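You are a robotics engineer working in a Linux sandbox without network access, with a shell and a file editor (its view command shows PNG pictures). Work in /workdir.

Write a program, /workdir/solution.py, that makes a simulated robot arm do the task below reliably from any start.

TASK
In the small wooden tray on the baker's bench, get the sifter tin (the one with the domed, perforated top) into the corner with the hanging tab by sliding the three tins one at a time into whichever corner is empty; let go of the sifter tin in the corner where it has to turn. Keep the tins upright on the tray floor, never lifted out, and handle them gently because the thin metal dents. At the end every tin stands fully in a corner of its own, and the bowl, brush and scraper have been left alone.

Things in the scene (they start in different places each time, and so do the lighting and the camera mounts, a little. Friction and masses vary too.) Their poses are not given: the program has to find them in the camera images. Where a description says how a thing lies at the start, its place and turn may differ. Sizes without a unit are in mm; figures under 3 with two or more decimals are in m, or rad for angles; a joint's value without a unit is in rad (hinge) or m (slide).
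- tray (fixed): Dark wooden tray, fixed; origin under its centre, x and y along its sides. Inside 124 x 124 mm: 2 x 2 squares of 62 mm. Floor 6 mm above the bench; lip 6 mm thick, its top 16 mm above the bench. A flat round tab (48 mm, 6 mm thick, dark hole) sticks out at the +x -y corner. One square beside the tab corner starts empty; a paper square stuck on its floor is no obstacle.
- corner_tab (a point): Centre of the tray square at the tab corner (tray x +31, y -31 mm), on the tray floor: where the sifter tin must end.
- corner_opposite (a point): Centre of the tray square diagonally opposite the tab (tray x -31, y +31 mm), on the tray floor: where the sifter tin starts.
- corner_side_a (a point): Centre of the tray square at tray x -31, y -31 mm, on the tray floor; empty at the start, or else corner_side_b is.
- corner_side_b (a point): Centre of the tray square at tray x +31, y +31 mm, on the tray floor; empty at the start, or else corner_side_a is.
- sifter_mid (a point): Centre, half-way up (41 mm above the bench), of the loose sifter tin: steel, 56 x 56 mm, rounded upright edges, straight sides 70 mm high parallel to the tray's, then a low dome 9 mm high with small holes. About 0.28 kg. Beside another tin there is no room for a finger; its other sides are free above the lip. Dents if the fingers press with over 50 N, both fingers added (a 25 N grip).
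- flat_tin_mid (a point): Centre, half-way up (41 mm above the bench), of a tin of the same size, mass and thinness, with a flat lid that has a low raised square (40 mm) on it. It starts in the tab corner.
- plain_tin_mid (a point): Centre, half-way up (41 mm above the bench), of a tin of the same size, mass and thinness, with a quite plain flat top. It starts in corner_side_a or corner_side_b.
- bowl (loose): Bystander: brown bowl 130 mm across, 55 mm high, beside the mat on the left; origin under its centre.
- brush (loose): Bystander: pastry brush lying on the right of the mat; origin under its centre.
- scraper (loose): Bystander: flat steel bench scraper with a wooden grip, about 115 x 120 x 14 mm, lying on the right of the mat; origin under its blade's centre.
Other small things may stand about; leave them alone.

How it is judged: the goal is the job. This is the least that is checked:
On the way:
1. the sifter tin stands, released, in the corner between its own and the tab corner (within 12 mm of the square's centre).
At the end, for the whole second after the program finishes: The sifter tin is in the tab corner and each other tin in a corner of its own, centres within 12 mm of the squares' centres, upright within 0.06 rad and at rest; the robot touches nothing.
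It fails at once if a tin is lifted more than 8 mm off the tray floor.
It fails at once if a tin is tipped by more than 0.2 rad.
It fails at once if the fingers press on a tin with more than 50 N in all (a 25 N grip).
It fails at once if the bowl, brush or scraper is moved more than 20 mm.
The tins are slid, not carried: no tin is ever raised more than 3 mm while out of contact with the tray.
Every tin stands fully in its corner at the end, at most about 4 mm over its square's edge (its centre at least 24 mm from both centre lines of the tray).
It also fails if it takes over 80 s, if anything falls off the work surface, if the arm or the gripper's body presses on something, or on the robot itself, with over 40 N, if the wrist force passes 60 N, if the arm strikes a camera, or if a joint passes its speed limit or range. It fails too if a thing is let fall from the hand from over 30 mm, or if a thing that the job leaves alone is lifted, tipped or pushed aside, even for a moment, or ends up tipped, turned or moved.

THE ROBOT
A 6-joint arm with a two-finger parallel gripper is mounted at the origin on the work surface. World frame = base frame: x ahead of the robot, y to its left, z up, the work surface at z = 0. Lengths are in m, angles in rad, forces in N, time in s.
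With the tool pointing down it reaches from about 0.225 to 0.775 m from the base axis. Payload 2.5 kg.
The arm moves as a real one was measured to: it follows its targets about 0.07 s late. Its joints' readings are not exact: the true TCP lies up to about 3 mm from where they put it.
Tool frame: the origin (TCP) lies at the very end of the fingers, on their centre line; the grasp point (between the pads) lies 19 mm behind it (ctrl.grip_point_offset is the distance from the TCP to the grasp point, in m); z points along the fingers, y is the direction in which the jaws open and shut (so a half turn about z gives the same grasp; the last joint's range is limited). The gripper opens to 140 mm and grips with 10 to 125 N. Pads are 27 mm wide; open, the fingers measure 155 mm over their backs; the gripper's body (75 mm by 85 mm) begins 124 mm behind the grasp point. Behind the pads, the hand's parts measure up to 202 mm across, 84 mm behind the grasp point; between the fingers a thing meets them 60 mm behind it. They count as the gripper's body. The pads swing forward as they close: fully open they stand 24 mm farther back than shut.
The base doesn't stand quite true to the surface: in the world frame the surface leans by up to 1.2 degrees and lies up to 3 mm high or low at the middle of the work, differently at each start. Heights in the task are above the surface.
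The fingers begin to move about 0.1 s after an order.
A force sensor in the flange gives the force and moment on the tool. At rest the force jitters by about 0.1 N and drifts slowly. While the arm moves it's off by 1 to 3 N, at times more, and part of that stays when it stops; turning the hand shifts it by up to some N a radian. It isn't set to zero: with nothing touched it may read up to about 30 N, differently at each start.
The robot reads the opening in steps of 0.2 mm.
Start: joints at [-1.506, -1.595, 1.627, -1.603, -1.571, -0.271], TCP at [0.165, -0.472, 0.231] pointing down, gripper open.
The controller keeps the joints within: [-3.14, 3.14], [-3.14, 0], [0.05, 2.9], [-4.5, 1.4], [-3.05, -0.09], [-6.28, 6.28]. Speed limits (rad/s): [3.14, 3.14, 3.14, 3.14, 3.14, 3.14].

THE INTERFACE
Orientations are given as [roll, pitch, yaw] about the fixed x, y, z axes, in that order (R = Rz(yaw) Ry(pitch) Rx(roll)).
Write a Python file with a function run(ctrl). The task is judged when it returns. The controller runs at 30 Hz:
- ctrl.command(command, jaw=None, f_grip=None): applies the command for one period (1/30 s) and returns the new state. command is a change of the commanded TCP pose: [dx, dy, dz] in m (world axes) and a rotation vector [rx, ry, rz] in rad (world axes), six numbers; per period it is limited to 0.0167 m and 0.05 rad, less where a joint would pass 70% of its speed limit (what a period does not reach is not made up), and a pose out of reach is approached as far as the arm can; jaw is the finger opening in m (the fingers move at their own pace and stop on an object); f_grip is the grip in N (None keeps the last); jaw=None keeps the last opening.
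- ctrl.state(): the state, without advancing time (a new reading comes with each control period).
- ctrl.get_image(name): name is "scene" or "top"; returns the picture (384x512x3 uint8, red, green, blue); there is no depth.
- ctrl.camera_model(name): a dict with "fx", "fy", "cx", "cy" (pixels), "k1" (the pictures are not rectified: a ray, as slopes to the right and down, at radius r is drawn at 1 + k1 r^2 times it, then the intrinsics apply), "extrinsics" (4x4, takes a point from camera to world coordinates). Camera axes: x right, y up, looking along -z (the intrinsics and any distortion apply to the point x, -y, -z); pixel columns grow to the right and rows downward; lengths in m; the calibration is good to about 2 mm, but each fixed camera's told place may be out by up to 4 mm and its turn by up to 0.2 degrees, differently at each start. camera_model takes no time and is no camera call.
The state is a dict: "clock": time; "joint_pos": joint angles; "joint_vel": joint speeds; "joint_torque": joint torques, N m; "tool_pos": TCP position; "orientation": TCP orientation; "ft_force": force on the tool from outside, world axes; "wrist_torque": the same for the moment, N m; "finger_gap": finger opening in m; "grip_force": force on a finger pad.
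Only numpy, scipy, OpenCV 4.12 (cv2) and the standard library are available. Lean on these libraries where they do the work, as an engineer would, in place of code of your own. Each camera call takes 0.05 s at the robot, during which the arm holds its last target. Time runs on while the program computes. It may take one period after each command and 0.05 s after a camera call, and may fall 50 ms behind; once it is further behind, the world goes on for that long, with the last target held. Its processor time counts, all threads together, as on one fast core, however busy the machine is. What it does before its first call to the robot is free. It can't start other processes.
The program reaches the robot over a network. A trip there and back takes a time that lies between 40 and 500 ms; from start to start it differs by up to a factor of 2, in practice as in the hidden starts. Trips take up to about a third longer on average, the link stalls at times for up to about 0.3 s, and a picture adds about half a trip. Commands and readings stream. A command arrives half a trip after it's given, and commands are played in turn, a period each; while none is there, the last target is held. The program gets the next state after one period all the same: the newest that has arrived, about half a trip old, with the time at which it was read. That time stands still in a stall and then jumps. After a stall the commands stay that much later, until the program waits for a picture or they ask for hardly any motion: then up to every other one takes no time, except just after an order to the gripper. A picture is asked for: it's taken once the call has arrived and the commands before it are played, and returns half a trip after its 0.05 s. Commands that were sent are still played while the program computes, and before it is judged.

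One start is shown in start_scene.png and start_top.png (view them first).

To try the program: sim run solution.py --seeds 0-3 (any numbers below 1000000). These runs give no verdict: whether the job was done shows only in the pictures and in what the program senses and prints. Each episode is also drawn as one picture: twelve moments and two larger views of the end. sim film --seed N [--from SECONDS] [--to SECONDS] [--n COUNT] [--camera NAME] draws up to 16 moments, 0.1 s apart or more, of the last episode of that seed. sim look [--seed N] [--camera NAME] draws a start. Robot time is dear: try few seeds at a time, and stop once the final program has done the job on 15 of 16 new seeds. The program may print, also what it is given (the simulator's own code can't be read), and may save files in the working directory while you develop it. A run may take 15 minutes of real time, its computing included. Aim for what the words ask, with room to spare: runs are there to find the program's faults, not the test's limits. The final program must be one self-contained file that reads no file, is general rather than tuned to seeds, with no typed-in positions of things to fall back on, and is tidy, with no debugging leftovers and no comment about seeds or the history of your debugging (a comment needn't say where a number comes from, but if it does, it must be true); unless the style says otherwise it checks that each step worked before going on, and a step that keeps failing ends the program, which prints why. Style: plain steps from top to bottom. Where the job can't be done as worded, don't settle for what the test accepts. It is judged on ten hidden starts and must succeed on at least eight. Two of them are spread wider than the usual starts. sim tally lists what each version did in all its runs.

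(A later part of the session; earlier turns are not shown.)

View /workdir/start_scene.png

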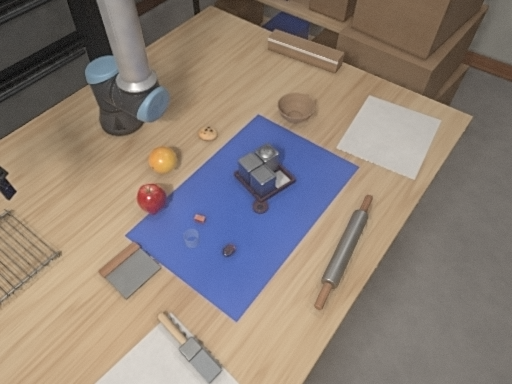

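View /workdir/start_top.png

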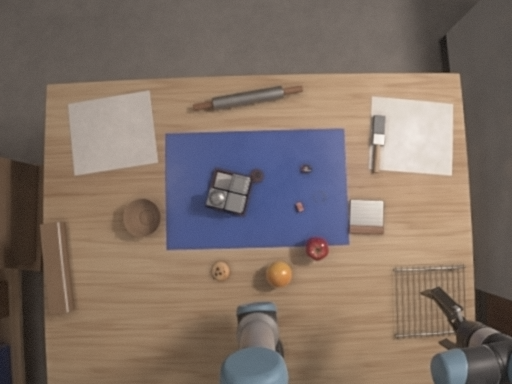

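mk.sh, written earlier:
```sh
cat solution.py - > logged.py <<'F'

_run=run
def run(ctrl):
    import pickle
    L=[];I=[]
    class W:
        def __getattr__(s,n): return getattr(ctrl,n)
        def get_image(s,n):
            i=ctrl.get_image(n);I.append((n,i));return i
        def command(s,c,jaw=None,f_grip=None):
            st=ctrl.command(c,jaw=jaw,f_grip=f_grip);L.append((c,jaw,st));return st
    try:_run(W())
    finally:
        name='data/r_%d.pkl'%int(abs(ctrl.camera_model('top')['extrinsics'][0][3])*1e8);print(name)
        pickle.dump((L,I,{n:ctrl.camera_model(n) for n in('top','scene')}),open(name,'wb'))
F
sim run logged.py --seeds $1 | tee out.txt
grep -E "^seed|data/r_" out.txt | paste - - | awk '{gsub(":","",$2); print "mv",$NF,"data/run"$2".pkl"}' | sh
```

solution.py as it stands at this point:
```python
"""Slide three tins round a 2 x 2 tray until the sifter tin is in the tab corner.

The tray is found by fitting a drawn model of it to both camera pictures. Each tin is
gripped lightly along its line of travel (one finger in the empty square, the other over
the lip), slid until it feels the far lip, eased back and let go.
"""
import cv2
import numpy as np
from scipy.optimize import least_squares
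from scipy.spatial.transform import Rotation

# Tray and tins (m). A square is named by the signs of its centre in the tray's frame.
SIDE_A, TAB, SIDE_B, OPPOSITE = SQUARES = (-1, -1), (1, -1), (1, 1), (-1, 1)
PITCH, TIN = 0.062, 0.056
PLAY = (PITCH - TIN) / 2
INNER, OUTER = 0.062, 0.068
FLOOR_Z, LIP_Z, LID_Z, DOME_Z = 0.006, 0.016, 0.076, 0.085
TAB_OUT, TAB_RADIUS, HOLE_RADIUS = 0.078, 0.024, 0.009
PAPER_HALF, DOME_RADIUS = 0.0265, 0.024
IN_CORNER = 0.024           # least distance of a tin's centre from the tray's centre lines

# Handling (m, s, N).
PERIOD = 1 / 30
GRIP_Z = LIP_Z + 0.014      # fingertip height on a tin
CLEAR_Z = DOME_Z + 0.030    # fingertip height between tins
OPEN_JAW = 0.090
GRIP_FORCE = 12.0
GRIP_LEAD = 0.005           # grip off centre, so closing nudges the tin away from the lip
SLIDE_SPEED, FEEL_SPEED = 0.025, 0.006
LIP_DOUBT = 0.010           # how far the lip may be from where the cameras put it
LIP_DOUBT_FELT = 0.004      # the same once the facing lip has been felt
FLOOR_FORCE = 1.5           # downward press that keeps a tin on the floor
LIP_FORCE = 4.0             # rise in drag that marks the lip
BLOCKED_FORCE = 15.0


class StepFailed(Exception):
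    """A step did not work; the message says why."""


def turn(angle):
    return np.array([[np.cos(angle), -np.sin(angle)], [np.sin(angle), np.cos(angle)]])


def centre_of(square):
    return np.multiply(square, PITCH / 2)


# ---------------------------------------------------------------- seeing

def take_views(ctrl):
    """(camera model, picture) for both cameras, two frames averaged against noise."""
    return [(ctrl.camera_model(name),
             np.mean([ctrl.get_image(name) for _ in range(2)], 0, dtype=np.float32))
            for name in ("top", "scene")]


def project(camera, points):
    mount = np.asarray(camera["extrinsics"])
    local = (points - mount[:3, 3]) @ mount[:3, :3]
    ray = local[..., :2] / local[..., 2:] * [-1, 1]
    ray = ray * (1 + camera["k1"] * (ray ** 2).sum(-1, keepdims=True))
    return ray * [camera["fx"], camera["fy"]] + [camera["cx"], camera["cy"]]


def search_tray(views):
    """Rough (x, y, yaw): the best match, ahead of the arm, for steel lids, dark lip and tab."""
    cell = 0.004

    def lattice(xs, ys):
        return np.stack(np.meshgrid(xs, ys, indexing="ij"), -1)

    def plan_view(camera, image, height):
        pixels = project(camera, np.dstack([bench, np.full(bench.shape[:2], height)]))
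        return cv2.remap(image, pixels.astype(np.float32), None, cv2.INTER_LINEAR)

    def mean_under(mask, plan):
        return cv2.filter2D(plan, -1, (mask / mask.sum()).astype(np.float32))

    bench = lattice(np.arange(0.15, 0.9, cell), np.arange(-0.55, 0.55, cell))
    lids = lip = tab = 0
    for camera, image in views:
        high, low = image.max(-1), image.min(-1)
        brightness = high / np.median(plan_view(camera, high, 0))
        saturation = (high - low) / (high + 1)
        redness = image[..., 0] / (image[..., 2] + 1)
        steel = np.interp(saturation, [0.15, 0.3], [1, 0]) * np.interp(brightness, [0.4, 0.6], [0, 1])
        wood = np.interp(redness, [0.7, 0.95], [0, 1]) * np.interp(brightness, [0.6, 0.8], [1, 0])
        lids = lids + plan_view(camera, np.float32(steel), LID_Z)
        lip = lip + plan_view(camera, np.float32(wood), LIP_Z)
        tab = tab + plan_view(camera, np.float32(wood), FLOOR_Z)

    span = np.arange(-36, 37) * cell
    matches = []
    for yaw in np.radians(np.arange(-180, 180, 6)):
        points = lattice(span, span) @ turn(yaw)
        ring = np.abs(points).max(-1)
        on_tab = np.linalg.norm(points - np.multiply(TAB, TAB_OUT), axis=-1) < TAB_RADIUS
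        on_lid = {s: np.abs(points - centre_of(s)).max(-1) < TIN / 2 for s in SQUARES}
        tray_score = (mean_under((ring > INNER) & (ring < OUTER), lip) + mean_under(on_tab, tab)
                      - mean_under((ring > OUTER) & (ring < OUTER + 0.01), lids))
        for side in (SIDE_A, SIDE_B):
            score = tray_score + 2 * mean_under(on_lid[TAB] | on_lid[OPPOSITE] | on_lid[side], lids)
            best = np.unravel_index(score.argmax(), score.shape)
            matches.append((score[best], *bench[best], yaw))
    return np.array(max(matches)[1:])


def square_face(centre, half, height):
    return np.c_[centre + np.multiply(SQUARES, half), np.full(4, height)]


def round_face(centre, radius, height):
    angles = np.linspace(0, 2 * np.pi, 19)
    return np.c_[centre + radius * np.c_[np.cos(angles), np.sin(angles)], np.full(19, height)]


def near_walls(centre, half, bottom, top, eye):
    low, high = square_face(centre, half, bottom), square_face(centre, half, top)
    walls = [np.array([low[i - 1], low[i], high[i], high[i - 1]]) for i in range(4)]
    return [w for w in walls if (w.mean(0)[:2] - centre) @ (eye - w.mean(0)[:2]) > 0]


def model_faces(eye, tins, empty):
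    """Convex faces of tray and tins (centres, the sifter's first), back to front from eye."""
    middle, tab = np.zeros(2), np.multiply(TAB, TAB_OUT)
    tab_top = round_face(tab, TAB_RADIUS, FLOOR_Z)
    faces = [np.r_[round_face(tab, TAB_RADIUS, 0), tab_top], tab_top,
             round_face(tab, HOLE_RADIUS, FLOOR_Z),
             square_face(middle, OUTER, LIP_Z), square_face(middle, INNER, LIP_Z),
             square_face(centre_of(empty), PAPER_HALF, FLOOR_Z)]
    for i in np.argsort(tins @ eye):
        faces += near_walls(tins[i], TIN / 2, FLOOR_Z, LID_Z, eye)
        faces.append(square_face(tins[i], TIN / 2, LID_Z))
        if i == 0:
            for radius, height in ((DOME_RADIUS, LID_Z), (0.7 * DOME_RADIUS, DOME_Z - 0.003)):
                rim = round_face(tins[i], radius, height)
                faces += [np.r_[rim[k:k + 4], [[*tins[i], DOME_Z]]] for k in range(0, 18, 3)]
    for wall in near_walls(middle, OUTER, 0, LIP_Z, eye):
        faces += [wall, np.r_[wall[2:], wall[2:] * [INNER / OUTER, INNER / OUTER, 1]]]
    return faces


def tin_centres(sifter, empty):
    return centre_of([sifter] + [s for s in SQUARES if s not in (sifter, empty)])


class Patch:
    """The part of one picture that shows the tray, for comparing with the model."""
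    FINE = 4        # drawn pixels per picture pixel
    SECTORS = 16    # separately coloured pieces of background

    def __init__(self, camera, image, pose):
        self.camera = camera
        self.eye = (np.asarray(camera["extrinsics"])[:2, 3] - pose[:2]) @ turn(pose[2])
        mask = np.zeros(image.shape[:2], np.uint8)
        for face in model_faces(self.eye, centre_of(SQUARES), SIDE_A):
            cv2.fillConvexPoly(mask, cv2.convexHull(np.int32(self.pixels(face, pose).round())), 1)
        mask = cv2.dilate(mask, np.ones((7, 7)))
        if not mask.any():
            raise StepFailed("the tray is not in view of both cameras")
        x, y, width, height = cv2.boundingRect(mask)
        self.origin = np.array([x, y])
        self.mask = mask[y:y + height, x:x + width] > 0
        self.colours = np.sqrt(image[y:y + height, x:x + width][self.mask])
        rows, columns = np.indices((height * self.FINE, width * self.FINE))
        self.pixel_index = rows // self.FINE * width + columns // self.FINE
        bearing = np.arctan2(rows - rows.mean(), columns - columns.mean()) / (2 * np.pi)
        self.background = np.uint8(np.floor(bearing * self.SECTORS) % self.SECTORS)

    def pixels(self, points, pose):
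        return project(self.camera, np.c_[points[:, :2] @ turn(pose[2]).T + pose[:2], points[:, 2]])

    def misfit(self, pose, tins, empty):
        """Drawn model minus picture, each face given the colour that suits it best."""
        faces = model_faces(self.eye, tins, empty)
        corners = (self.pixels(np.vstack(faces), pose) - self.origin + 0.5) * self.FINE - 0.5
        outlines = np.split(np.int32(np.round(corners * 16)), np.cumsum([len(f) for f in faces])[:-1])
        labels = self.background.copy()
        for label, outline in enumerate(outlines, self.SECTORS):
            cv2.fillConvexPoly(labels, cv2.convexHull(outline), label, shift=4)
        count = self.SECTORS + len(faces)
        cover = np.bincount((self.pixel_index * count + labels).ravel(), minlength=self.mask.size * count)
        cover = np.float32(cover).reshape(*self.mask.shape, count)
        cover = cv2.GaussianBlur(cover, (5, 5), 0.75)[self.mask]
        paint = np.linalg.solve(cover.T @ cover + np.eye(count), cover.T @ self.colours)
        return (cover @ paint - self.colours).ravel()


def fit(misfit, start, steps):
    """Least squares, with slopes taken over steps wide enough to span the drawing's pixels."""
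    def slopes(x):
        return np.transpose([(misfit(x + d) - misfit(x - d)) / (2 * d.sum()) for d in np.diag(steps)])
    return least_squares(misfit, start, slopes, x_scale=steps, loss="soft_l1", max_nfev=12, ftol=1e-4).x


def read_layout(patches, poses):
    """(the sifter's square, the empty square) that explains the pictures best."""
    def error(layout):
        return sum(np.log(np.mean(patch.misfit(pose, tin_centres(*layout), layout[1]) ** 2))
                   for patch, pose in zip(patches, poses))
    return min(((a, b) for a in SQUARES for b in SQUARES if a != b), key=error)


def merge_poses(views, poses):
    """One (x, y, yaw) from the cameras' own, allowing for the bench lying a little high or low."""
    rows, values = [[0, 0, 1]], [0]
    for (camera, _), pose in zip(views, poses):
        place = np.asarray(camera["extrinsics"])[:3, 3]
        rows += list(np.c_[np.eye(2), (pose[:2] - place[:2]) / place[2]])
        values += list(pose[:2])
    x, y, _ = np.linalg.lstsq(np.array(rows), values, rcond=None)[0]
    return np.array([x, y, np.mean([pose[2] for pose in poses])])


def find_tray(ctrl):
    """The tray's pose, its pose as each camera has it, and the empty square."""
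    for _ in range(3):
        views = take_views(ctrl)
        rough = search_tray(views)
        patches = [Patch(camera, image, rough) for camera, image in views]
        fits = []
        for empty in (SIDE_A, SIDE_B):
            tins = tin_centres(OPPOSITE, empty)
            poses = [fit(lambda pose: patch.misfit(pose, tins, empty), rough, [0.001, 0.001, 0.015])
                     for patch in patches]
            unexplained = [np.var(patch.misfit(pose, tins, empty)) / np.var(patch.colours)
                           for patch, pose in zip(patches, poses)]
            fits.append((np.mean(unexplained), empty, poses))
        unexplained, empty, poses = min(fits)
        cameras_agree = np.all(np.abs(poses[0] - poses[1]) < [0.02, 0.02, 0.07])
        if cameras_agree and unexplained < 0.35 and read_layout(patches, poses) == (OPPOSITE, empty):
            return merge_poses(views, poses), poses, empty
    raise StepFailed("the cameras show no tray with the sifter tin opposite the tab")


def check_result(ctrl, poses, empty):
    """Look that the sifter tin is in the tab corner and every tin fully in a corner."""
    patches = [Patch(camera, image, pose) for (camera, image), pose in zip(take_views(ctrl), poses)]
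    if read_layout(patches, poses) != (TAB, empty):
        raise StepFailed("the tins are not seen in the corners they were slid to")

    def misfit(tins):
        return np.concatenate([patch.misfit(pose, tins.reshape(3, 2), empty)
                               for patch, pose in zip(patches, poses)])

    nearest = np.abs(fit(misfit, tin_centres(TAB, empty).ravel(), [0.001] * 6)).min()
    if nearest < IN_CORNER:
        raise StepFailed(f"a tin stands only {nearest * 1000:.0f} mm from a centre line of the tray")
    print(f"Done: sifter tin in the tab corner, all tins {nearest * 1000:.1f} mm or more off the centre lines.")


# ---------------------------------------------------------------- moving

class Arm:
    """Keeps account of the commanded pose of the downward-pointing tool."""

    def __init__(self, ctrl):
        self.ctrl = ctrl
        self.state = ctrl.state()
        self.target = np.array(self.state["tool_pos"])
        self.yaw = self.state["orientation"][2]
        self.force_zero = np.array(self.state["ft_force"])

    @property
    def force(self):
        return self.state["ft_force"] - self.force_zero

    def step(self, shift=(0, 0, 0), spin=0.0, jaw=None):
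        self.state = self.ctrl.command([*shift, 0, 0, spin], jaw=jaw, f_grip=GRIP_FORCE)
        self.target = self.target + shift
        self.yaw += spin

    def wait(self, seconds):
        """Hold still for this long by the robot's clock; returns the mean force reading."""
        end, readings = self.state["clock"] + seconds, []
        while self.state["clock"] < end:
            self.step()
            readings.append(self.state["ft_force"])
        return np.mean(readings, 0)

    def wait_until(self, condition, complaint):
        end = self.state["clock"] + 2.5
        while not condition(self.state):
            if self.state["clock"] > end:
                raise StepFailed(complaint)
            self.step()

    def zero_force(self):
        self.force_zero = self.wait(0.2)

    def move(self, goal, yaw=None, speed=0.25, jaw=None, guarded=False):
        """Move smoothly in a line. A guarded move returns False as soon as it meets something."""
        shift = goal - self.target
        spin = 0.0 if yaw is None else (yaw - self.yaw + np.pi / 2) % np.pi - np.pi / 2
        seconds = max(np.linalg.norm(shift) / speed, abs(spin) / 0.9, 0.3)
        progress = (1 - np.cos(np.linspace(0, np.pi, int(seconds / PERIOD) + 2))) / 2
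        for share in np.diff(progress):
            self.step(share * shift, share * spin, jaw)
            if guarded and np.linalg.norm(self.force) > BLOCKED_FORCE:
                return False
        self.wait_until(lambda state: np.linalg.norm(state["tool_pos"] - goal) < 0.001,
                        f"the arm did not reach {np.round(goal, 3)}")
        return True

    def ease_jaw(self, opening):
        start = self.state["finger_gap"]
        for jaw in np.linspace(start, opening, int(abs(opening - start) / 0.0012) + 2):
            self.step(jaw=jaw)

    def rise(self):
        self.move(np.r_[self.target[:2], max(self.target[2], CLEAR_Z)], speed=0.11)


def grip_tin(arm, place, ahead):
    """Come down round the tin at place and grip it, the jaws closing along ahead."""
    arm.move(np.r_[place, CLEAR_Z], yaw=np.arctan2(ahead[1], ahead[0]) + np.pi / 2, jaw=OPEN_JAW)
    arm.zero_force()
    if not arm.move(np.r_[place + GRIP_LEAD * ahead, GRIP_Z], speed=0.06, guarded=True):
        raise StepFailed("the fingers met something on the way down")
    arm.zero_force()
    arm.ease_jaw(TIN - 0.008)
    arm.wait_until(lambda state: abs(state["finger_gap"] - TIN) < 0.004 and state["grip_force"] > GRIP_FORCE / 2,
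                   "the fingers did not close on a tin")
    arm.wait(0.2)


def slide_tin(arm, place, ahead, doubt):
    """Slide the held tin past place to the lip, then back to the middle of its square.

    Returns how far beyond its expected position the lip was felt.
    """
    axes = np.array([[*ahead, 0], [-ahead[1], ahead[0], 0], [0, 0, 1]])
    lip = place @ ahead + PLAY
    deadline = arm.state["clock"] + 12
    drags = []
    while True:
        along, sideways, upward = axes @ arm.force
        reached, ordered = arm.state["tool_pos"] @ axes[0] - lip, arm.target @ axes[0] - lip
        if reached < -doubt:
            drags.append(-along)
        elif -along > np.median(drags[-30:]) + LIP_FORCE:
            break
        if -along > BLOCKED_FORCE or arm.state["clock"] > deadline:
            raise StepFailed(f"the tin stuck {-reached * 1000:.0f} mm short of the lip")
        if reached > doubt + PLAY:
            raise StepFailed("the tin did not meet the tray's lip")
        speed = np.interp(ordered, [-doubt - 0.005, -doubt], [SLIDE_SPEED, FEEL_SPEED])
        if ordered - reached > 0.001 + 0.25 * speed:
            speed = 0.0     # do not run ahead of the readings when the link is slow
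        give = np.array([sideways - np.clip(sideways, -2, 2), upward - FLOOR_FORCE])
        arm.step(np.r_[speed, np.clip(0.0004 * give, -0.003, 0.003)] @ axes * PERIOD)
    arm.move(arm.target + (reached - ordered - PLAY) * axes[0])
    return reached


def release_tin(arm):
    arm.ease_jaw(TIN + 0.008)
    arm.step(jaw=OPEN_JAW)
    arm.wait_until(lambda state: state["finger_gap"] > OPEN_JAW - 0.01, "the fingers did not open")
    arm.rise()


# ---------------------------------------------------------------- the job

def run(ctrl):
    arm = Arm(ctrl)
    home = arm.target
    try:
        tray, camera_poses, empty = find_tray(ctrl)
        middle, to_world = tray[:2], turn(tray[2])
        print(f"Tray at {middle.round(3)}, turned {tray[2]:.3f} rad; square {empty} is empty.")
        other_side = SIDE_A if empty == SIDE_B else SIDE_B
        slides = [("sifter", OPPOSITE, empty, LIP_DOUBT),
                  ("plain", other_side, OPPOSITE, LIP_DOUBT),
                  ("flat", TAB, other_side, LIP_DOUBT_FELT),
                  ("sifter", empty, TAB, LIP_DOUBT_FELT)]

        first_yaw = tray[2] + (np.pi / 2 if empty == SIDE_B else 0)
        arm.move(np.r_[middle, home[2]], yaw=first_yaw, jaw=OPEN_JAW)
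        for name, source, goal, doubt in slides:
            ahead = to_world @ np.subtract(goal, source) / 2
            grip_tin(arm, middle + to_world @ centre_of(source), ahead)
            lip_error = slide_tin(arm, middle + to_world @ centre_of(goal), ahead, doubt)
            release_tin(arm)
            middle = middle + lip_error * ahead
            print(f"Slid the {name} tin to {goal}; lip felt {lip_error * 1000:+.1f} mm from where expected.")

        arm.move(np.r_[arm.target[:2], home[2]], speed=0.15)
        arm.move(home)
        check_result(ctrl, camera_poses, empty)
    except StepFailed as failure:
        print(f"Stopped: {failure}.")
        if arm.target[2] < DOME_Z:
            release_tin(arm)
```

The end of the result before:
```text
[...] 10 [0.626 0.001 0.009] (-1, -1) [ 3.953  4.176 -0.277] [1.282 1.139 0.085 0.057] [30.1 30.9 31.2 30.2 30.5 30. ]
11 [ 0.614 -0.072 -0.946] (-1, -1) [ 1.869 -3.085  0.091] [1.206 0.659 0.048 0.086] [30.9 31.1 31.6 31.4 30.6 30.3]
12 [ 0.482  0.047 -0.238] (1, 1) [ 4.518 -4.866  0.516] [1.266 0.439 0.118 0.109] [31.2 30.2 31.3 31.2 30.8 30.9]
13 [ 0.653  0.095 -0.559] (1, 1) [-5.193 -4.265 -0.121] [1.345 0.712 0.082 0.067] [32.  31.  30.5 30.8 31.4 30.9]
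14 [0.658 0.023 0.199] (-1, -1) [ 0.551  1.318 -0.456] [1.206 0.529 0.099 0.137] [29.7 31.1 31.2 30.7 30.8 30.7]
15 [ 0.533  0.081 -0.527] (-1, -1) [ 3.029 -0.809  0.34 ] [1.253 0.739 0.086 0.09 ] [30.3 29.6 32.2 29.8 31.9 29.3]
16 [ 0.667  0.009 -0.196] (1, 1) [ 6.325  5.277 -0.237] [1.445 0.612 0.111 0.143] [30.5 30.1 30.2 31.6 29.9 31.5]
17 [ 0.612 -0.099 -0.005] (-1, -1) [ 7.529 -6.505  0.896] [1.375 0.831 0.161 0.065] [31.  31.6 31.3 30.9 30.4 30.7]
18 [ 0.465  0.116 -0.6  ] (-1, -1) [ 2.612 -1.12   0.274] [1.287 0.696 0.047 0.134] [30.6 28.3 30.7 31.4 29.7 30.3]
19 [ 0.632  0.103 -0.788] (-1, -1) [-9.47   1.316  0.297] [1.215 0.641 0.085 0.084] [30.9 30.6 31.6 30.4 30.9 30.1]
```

```bash
cd /workdir; python3 - <<'E'
s=open('solution.py').read()
s=s.replace('self.yaw = self.state["orientation"][2]','self.yaw = self.start_yaw = self.state["orientation"][2]')
s=s.replace('''        spin = 0.0 if yaw is None else (yaw - self.yaw + np.pi / 2) % np.pi - np.pi / 2
''','''        spin = 0.0
        if yaw is not None:     # of the equal grasps, take the one nearest the starting yaw
            spin = yaw - np.pi * np.round((yaw - self.start_yaw) / np.pi) - self.yaw
''')
open('solution.py','w').write(s)
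E
cat > pl.py <<'E'
import pickle,sys,numpy as np
import matplotlib;matplotlib.use('Agg');import matplotlib.pyplot as P
S=sys.argv[1:]
f,A=P.subplots(2*len(S),1,figsize=(19,min(14,7*len(S))))
for k,s in enumerate(S):
    L,I,C=pickle.load(open(f'data/run{s}.pkl','rb'));g=lambda k:np.array([l[2][k] for l in L])
    t=g('clock');F=g('ft_force');F=F-F[0];y=g('orientation')[:,2]
    a=A[2*k];a.plot(t,-F[:,0]*np.sin(y)+F[:,1]*np.cos(y),label='along');a.plot(t,F[:,0]*np.cos(y)+F[:,1]*np.sin(y),label='side');a.plot(t,F[:,2],label='z');a.plot(t,g('grip_force'),'k',label='grip');a.legend();a.grid()
    a=A[2*k+1];p=g('tool_pos');m=np.median(p,0)*[1,1,0];a.plot(t,(p-m)*1e3);a.plot(t,g('finger_gap')*1e3,'k');a.set_ylim(-70,130);a.grid()
P.tight_layout();P.savefig('z.png')
E
sh mk.sh 0; python3 pl.py 0; ls pics
```

```text
seed 0: ran (53.73 s, 1.48 s of it while the program computed)
  peaks (forces smoothed over 0.04 s; joint_speed as a share of its limit): {'wrist_N': 18.64, 'joint_speed': 0.5}
  printed:
    Tray at [ 0.532 -0.045], turned -0.600 rad; square (1, 1) is empty.
    Slid the sifter tin to (1, 1); lip felt +2.6 mm from where expected.
    Slid the plain tin to (-1, 1); lip felt -4.0 mm from where expected.
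    Slid the flat tin to (-1, -1); lip felt +0.9 mm from where expected.
    Slid the sifter tin to (1, -1); lip felt +0.6 mm from where expected.
    Done: sifter tin in the tab corner, all tins 30.6 mm or more off the centre lines.
    data/r_47425695.pkl
seed 0 drawn, picture: /workdir/pics/film_21_0.png
1 run
look_1.png
look_2.png
Traceback (most recent call last):
  File "/workdir/pl.py", line 2, in <module>
    import matplotlib;matplotlib.use('Agg');import matplotlib.pyplot as P
    ^^^^^^^^^^^^^^^^^
ModuleNotFoundError: No module named 'matplotlib'
```

```bash
cd /workdir; cat > pl.py <<'E'
import pickle,sys,numpy as np,cv2
def plot(t,Y,lo,hi,st,H):
    W=1900;im=np.full((H,W,3),255,np.uint8);X=lambda t_:(t_-t[0])/(t[-1]-t[0])*W;V=lambda v:(hi-v)/(hi-lo)*H
    for v in range(lo,hi,st):cv2.line(im,(0,int(V(v))),(W,int(V(v))),(215,)*3);cv2.putText(im,str(v),(0,int(V(v))),0,.4,(0,0,0))
    for v in range(0,80,2):cv2.line(im,(int(X(v)),0),(int(X(v)),H),(215,)*3);cv2.putText(im,str(v),(int(X(v)),12),0,.4,(0,0,0))
    for y,c in zip(Y,[(0,0,255),(0,160,0),(255,0,0),(0,0,0)]):cv2.polylines(im,[np.int32(np.c_[X(t),V(y)])],False,c,1,cv2.LINE_AA)
    return im
S=sys.argv[1:];O=[]
for s in S:
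    L,I,C=pickle.load(open(f'data/run{s}.pkl','rb'));g=lambda k:np.array([l[2][k] for l in L])
    t=g('clock');F=g('ft_force');F=F-F[0];y=g('orientation')[:,2]
    O.append(plot(t,[-F[:,0]*np.sin(y)+F[:,1]*np.cos(y),F[:,0]*np.cos(y)+F[:,1]*np.sin(y),F[:,2],g('grip_force')],-20,25,5,min(600,1300//len(S))))
    p=g('tool_pos');m=np.median(p,0)*[1,1,0]
    if len(S)==1:O.append(plot(t,[*((p-m)*1e3).T,g('finger_gap')*1e3],-60,130,20,500))
cv2.imwrite('z.png',np.vstack(O))
E
python3 pl.py 0; ls pics
```

View /workdir/z.png

View /workdir/pics/film_21_0.png

```text
look_1.png
look_2.png
Traceback (most recent call last):
  File "/workdir/pl.py", line 10, in <module>
    L,I,C=pickle.load(open(f'data/run{s}.pkl','rb'));g=lambda k:np.array([l[2][k] for l in L])
          ~~~~~~~~~~~^^^^^^^^^^^^^^^^^^^^^^^^^^^^^^^
_pickle.UnpicklingError: A load persistent id instruction was encountered, but no persistent_load function was specified.
```

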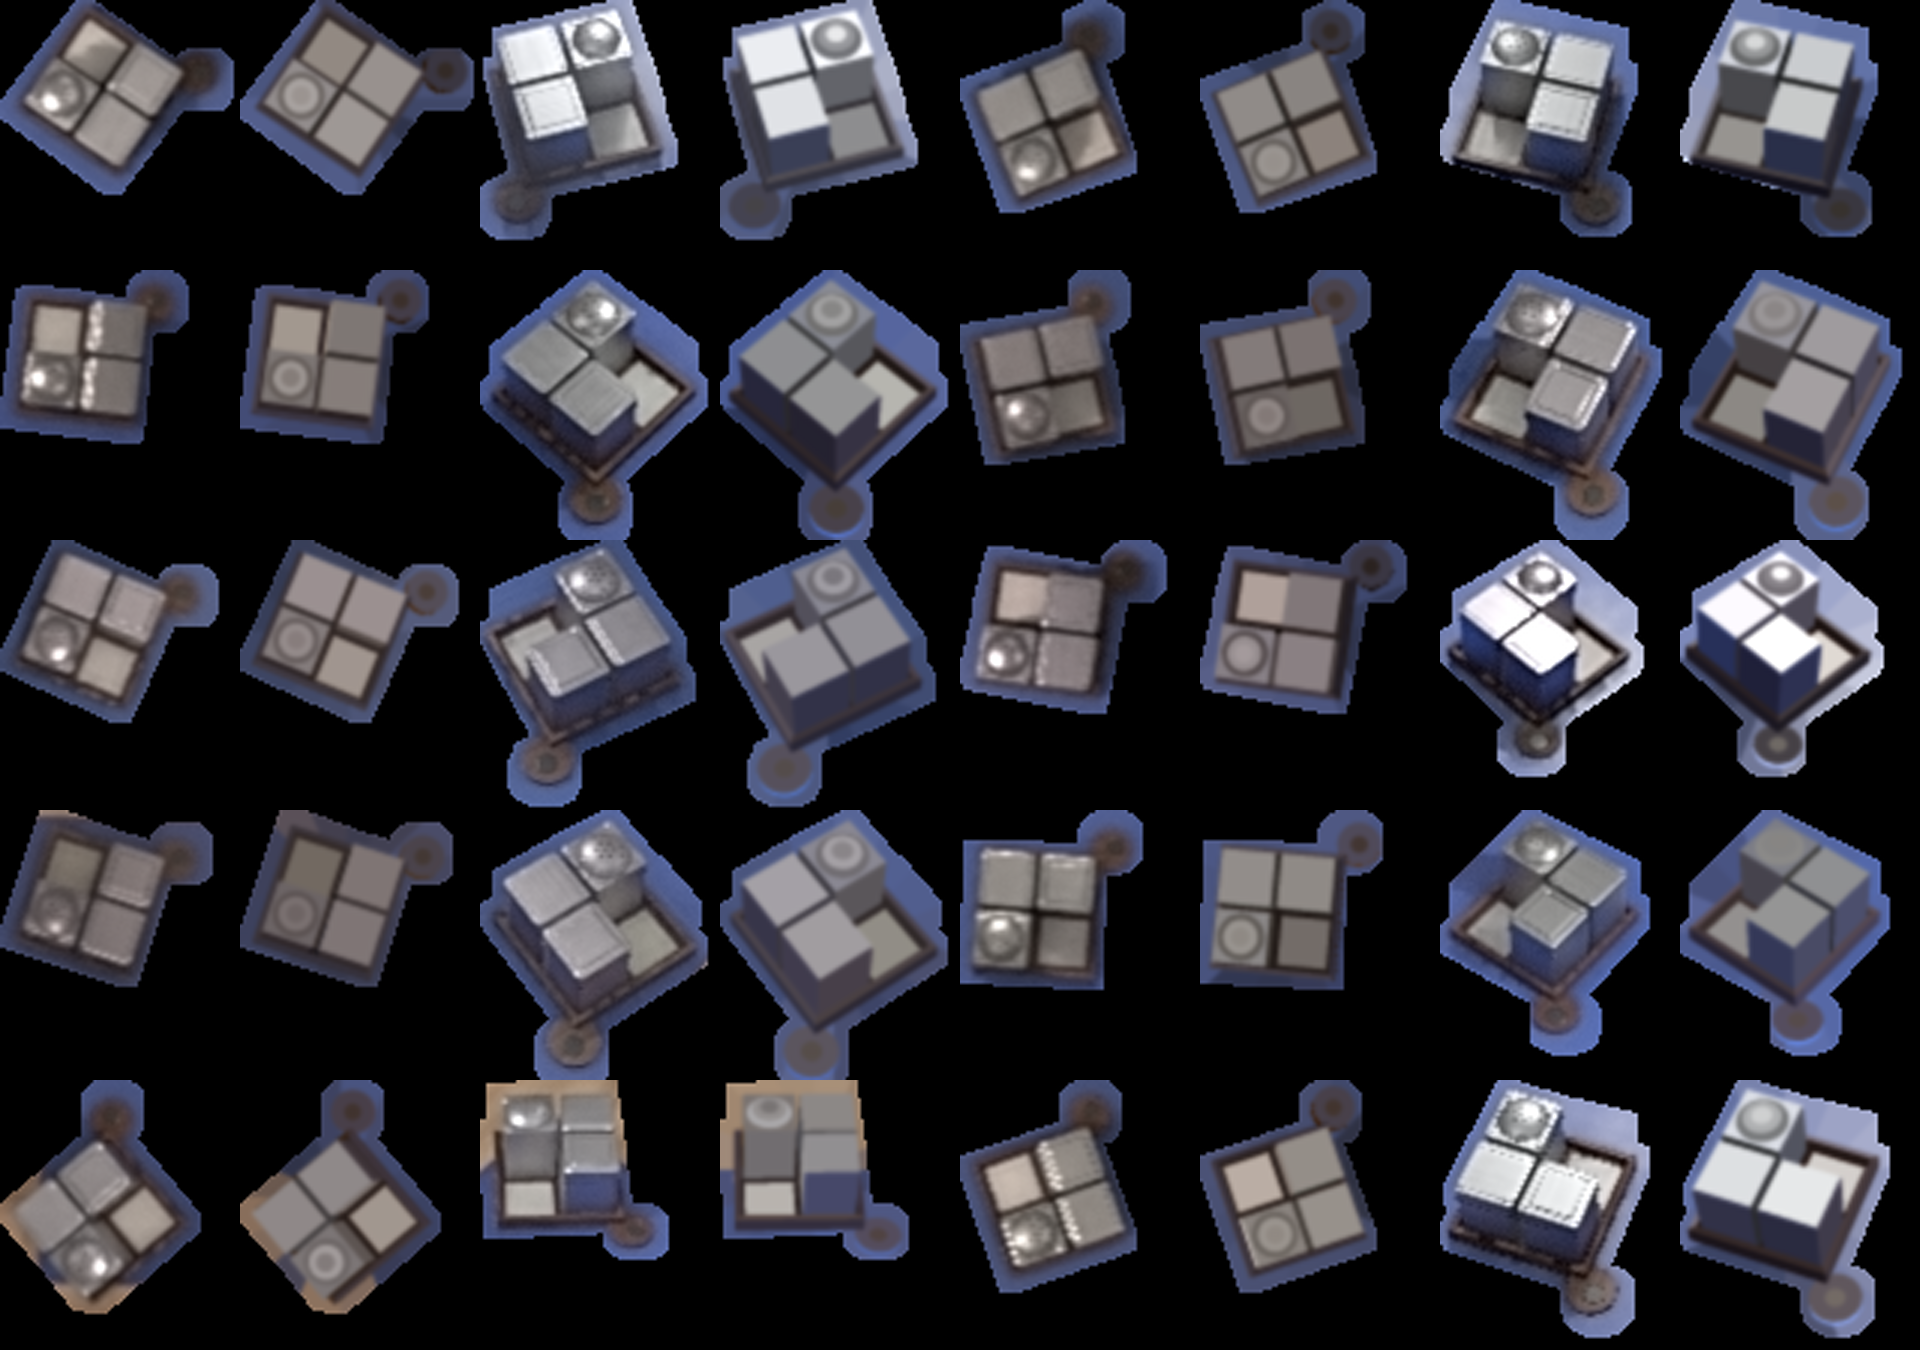

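```text
The path /workdir/pics/film_21_0.png does not exist. Please provide a valid path.
```

```bash
cd /workdir; head -c4 data/run0.pkl | tail -c3; mv data/run0.pkl pics/film_21_0.png; sed -i 's/"^seed|/"^seed [0-9]+:|/' mk.sh; sh mk.sh 1; python3 pl.py 1
```

View /workdir/z.png

View /workdir/pics/film_21_0.png

```text
PNGseed 1: ran (53.01 s, 1.43 s of it while the program computed)
  peaks (forces smoothed over 0.04 s; joint_speed as a share of its limit): {'wrist_N': 13.98, 'joint_speed': 0.61}
  printed:
    Tray at [0.539 0.024], turned 0.374 rad; square (-1, -1) is empty.
    Slid the sifter tin to (-1, -1); lip felt +4.1 mm from where expected.
    Slid the plain tin to (-1, 1); lip felt -1.0 mm from where expected.
    Slid the flat tin to (1, 1); lip felt +0.5 mm from where expected.
    Slid the sifter tin to (1, -1); lip felt +0.9 mm from where expected.
    Done: sifter tin in the tab corner, all tins 30.1 mm or more off the centre lines.
    data/r_47809188.pkl
seed 1 drawn, picture: /workdir/pics/film_22_1.png
1 run
```

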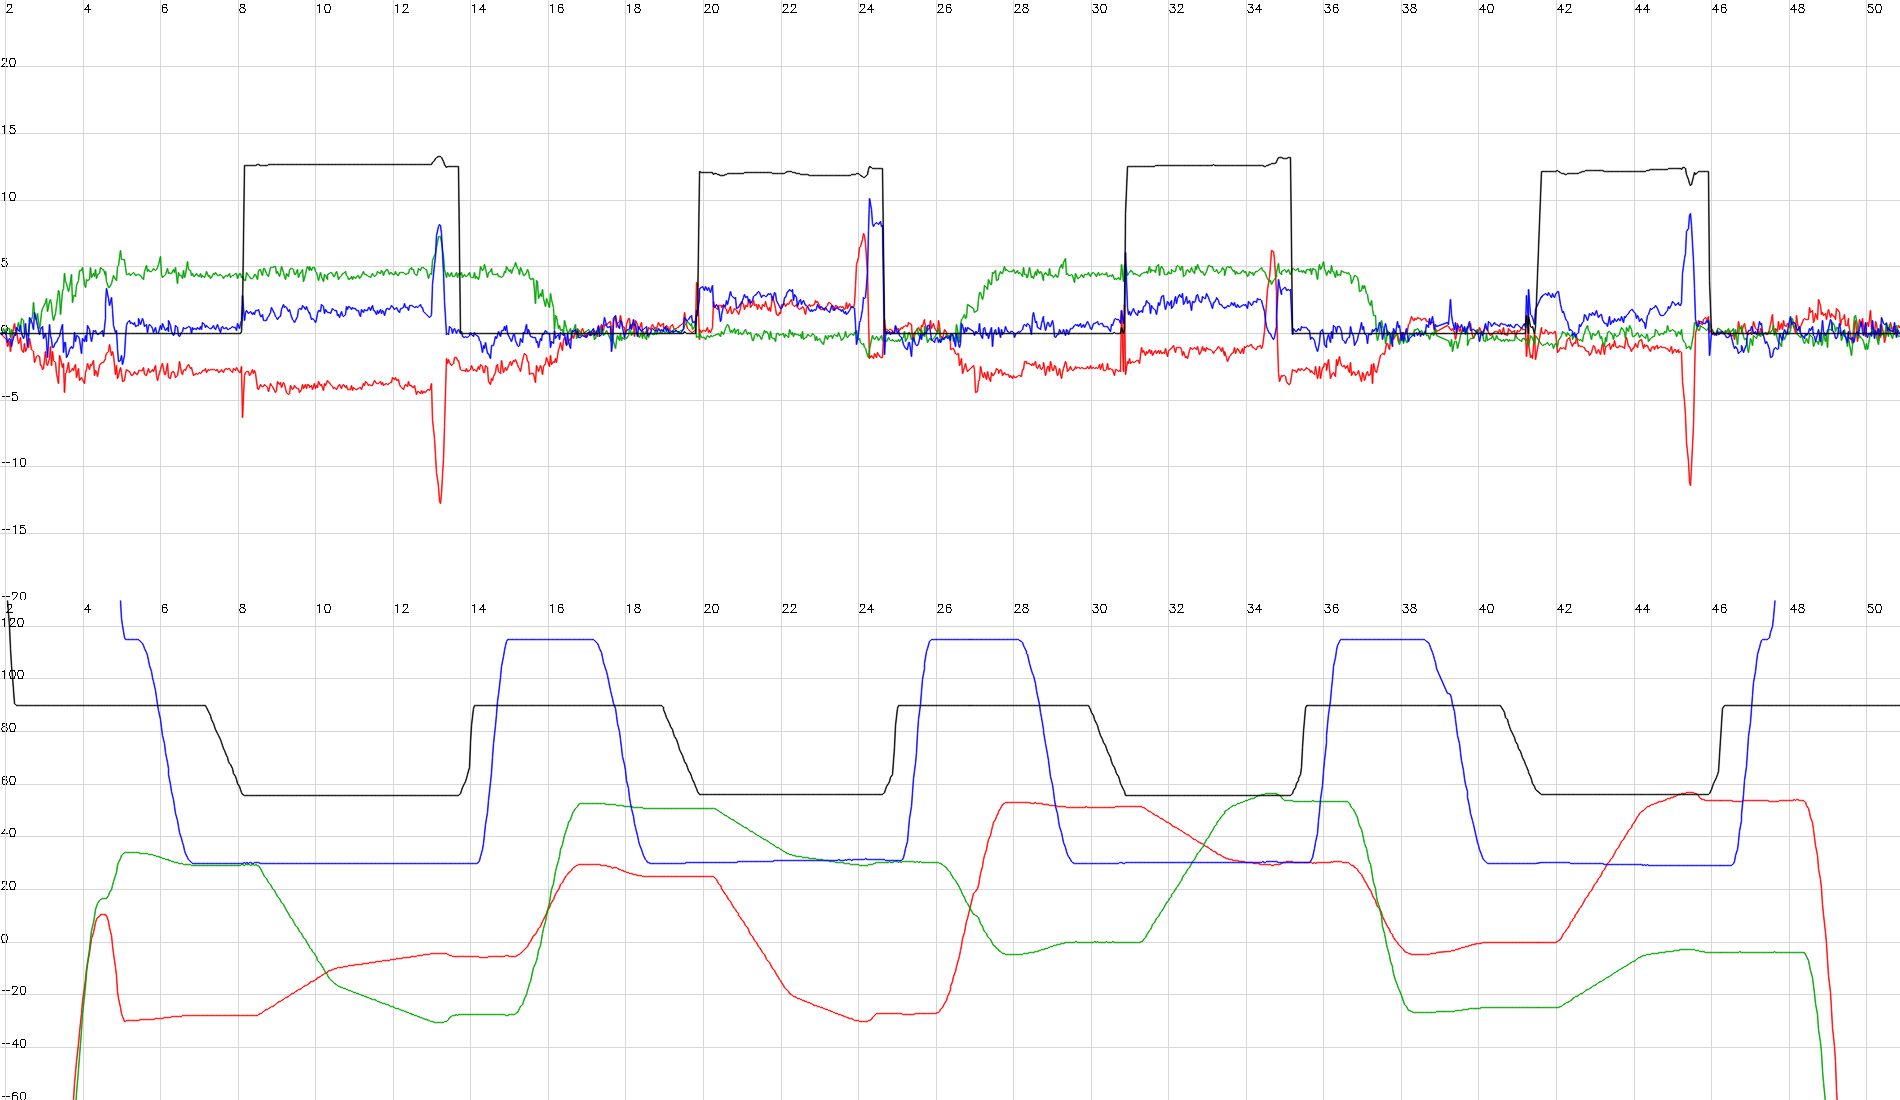

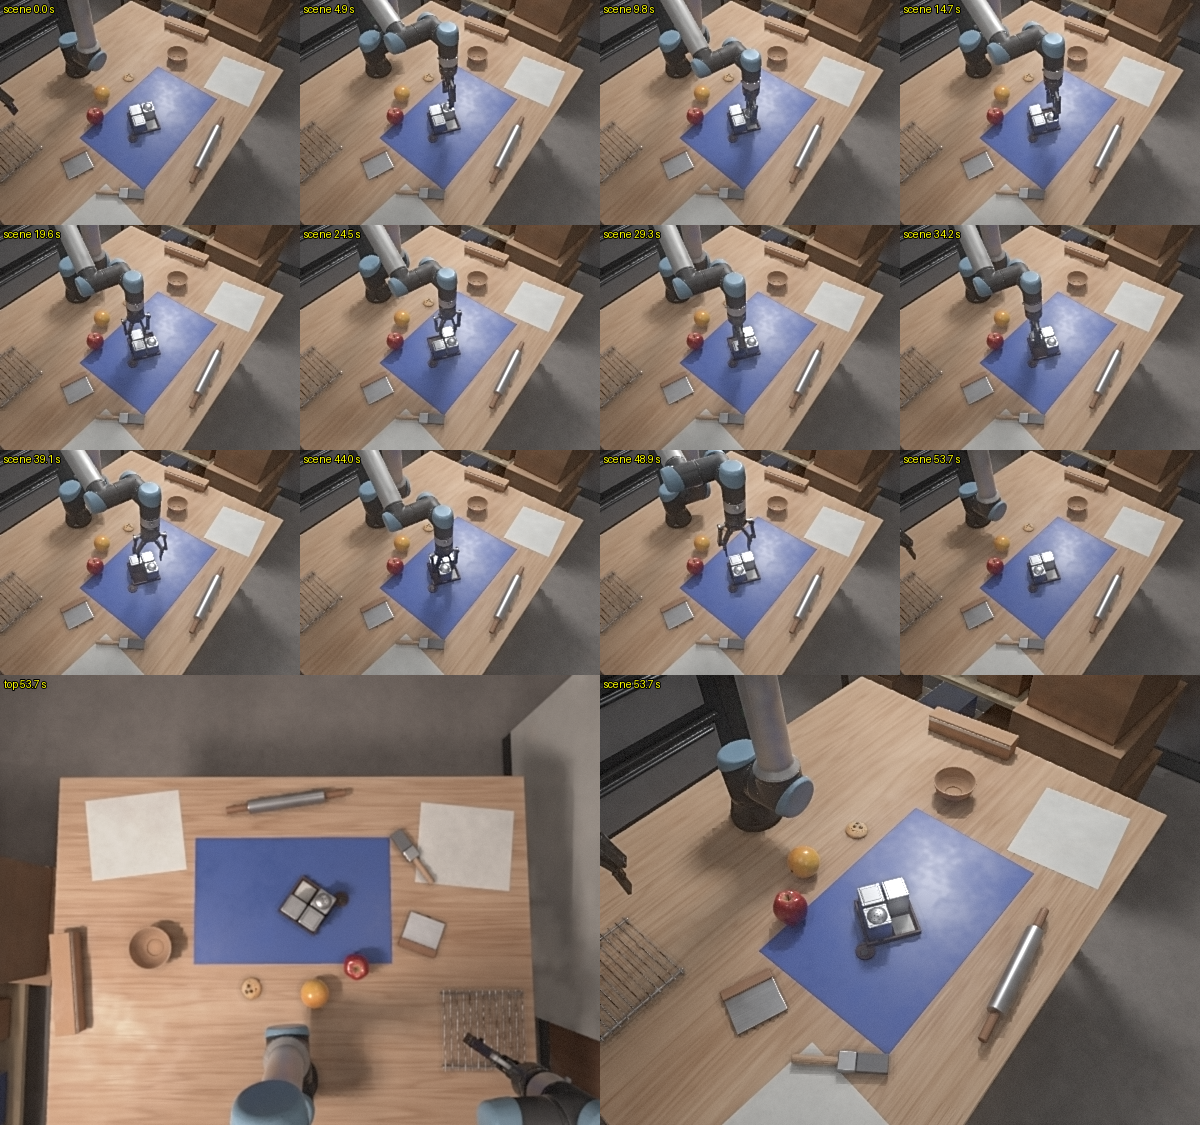

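```bash
cd /workdir; python3 - <<'E'
s=open('solution.py').read()
def r(a,b):
    global s
    assert s.count(a)==1,a
    s=s.replace(a,b)
r("0.025, 0.006\n","0.025, 0.004\n")
r("GRIP_LEAD = 0.005","GRIP_LEAD = 0.006")
r("LIP_DOUBT = 0.010","LIP_DOUBT = 0.011")
r("LIP_DOUBT_FELT = 0.004","LIP_DOUBT_FELT = 0.003")
r("LIP_FORCE = 4.0","LIP_FORCE = 3.0")
r("        seconds = max(np.linalg.norm(shift) / speed, abs(spin) / 0.9, 0.3)\n",
"        distance = np.linalg.norm(shift)\n        seconds = max(distance / speed, 2.2 * np.sqrt(distance), abs(spin) / 0.9, 0.3)\n")
r('''        elif -along > np.median(drags[-30:]) + LIP_FORCE:
            break
''','''        elif -along > np.median(drags) + LIP_FORCE:
            lasting = (arm.force_zero - arm.wait(0.15)) @ axes[0]
            if lasting > np.median(drags) + LIP_FORCE:
                break
''')
r('["clock"] + 12','["clock"] + 15')
r("reached > doubt + PLAY:","reached > doubt + 2 * PLAY:")
r('''    arm.ease_jaw(TIN + 0.008)
''','''    arm.ease_jaw(min(arm.state["finger_gap"] + 0.008, OPEN_JAW))
''')
r('''            grip_tin(arm, middle + to_world @ centre_of(source), ahead)
''','''            start = middle + to_world @ centre_of(source)
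            try:
                grip_tin(arm, start, ahead)
            except StepFailed as failure:
                print(f"Trying the {name} tin again: {failure}.")
                release_tin(arm)
                grip_tin(arm, start, ahead)
''')
r('''        if arm.target[2] < DOME_Z:
            release_tin(arm)
''','''        with contextlib.suppress(StepFailed):
            release_tin(arm)
''')
r('import cv2\n','import contextlib\n\nimport cv2\n')
r('''
    def rise(self):
        self.move(np.r_[self.target[:2], max(self.target[2], CLEAR_Z)], speed=0.11)
''','')
r("    arm.rise()\n","    arm.move(np.r_[arm.target[:2], max(arm.target[2], CLEAR_Z)], speed=0.11)\n")
r("def release_tin(arm):\n",'def release_tin(arm):\n    """Open the fingers, slowly at first, and rise clear of the tins."""\n')
open('solution.py','w').write(s)
E
sh mk.sh 8; sh mk.sh 2; sh mk.sh 16; python3 pl.py 8 2 16
```

View /workdir/z.png

```text
seed 8: ran (59.09 s, 1.45 s of it while the program computed)
  peaks (forces smoothed over 0.04 s; joint_speed as a share of its limit): {'wrist_N': 16.11, 'joint_speed': 0.59}
  printed:
    Tray at [0.429 0.234], turned 0.713 rad; square (-1, -1) is empty.
    Slid the sifter tin to (-1, -1); lip felt -1.9 mm from where expected.
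    Slid the plain tin to (-1, 1); lip felt +0.4 mm from where expected.
    Slid the flat tin to (1, 1); lip felt +0.5 mm from where expected.
    Slid the sifter tin to (1, -1); lip felt +0.7 mm from where expected.
    Done: sifter tin in the tab corner, all tins 29.5 mm or more off the centre lines.
    data/r_49667798.pkl
seed 8 drawn, picture: /workdir/pics/film_23_8.png
1 run
seed 2: ran (54.76 s, 1.49 s of it while the program computed)
  peaks (forces smoothed over 0.04 s; joint_speed as a share of its limit): {'wrist_N': 12.78, 'joint_speed': 0.48}
  printed:
    Tray at [ 0.607 -0.072], turned -0.104 rad; square (1, 1) is empty.
    Slid the sifter tin to (1, 1); lip felt -1.4 mm from where expected.
    Slid the plain tin to (-1, 1); lip felt -3.6 mm from where expected.
    Slid the flat tin to (-1, -1); lip felt +0.0 mm from where expected.
    Slid the sifter tin to (1, -1); lip felt +0.0 mm from where expected.
    Done: sifter tin in the tab corner, all tins 28.3 mm or more off the centre lines.
    data/r_46314080.pkl
seed 2 drawn, picture: /workdir/pics/film_24_2.png
1 run
seed 16: ran (57.76 s, 1.57 s of it while the program computed)
  peaks (forces smoothed over 0.04 s; joint_speed as a share of its limit): {'wrist_N': 13.52, 'joint_speed': 0.47}
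  printed:
    Tray at [0.667 0.009], turned -0.196 rad; square (1, 1) is empty.
    Slid the sifter tin to (1, 1); lip felt +1.4 mm from where expected.
    Slid the plain tin to (-1, 1); lip felt -0.5 mm from where expected.
    Slid the flat tin to (-1, -1); lip felt +0.7 mm from where expected.
    Slid the sifter tin to (1, -1); lip felt +0.7 mm from where expected.
    Done: sifter tin in the tab corner, all tins 30.2 mm or more off the centre lines.
    data/r_47246435.pkl
seed 16 drawn, picture: /workdir/pics/film_25_16.png
1 run
```

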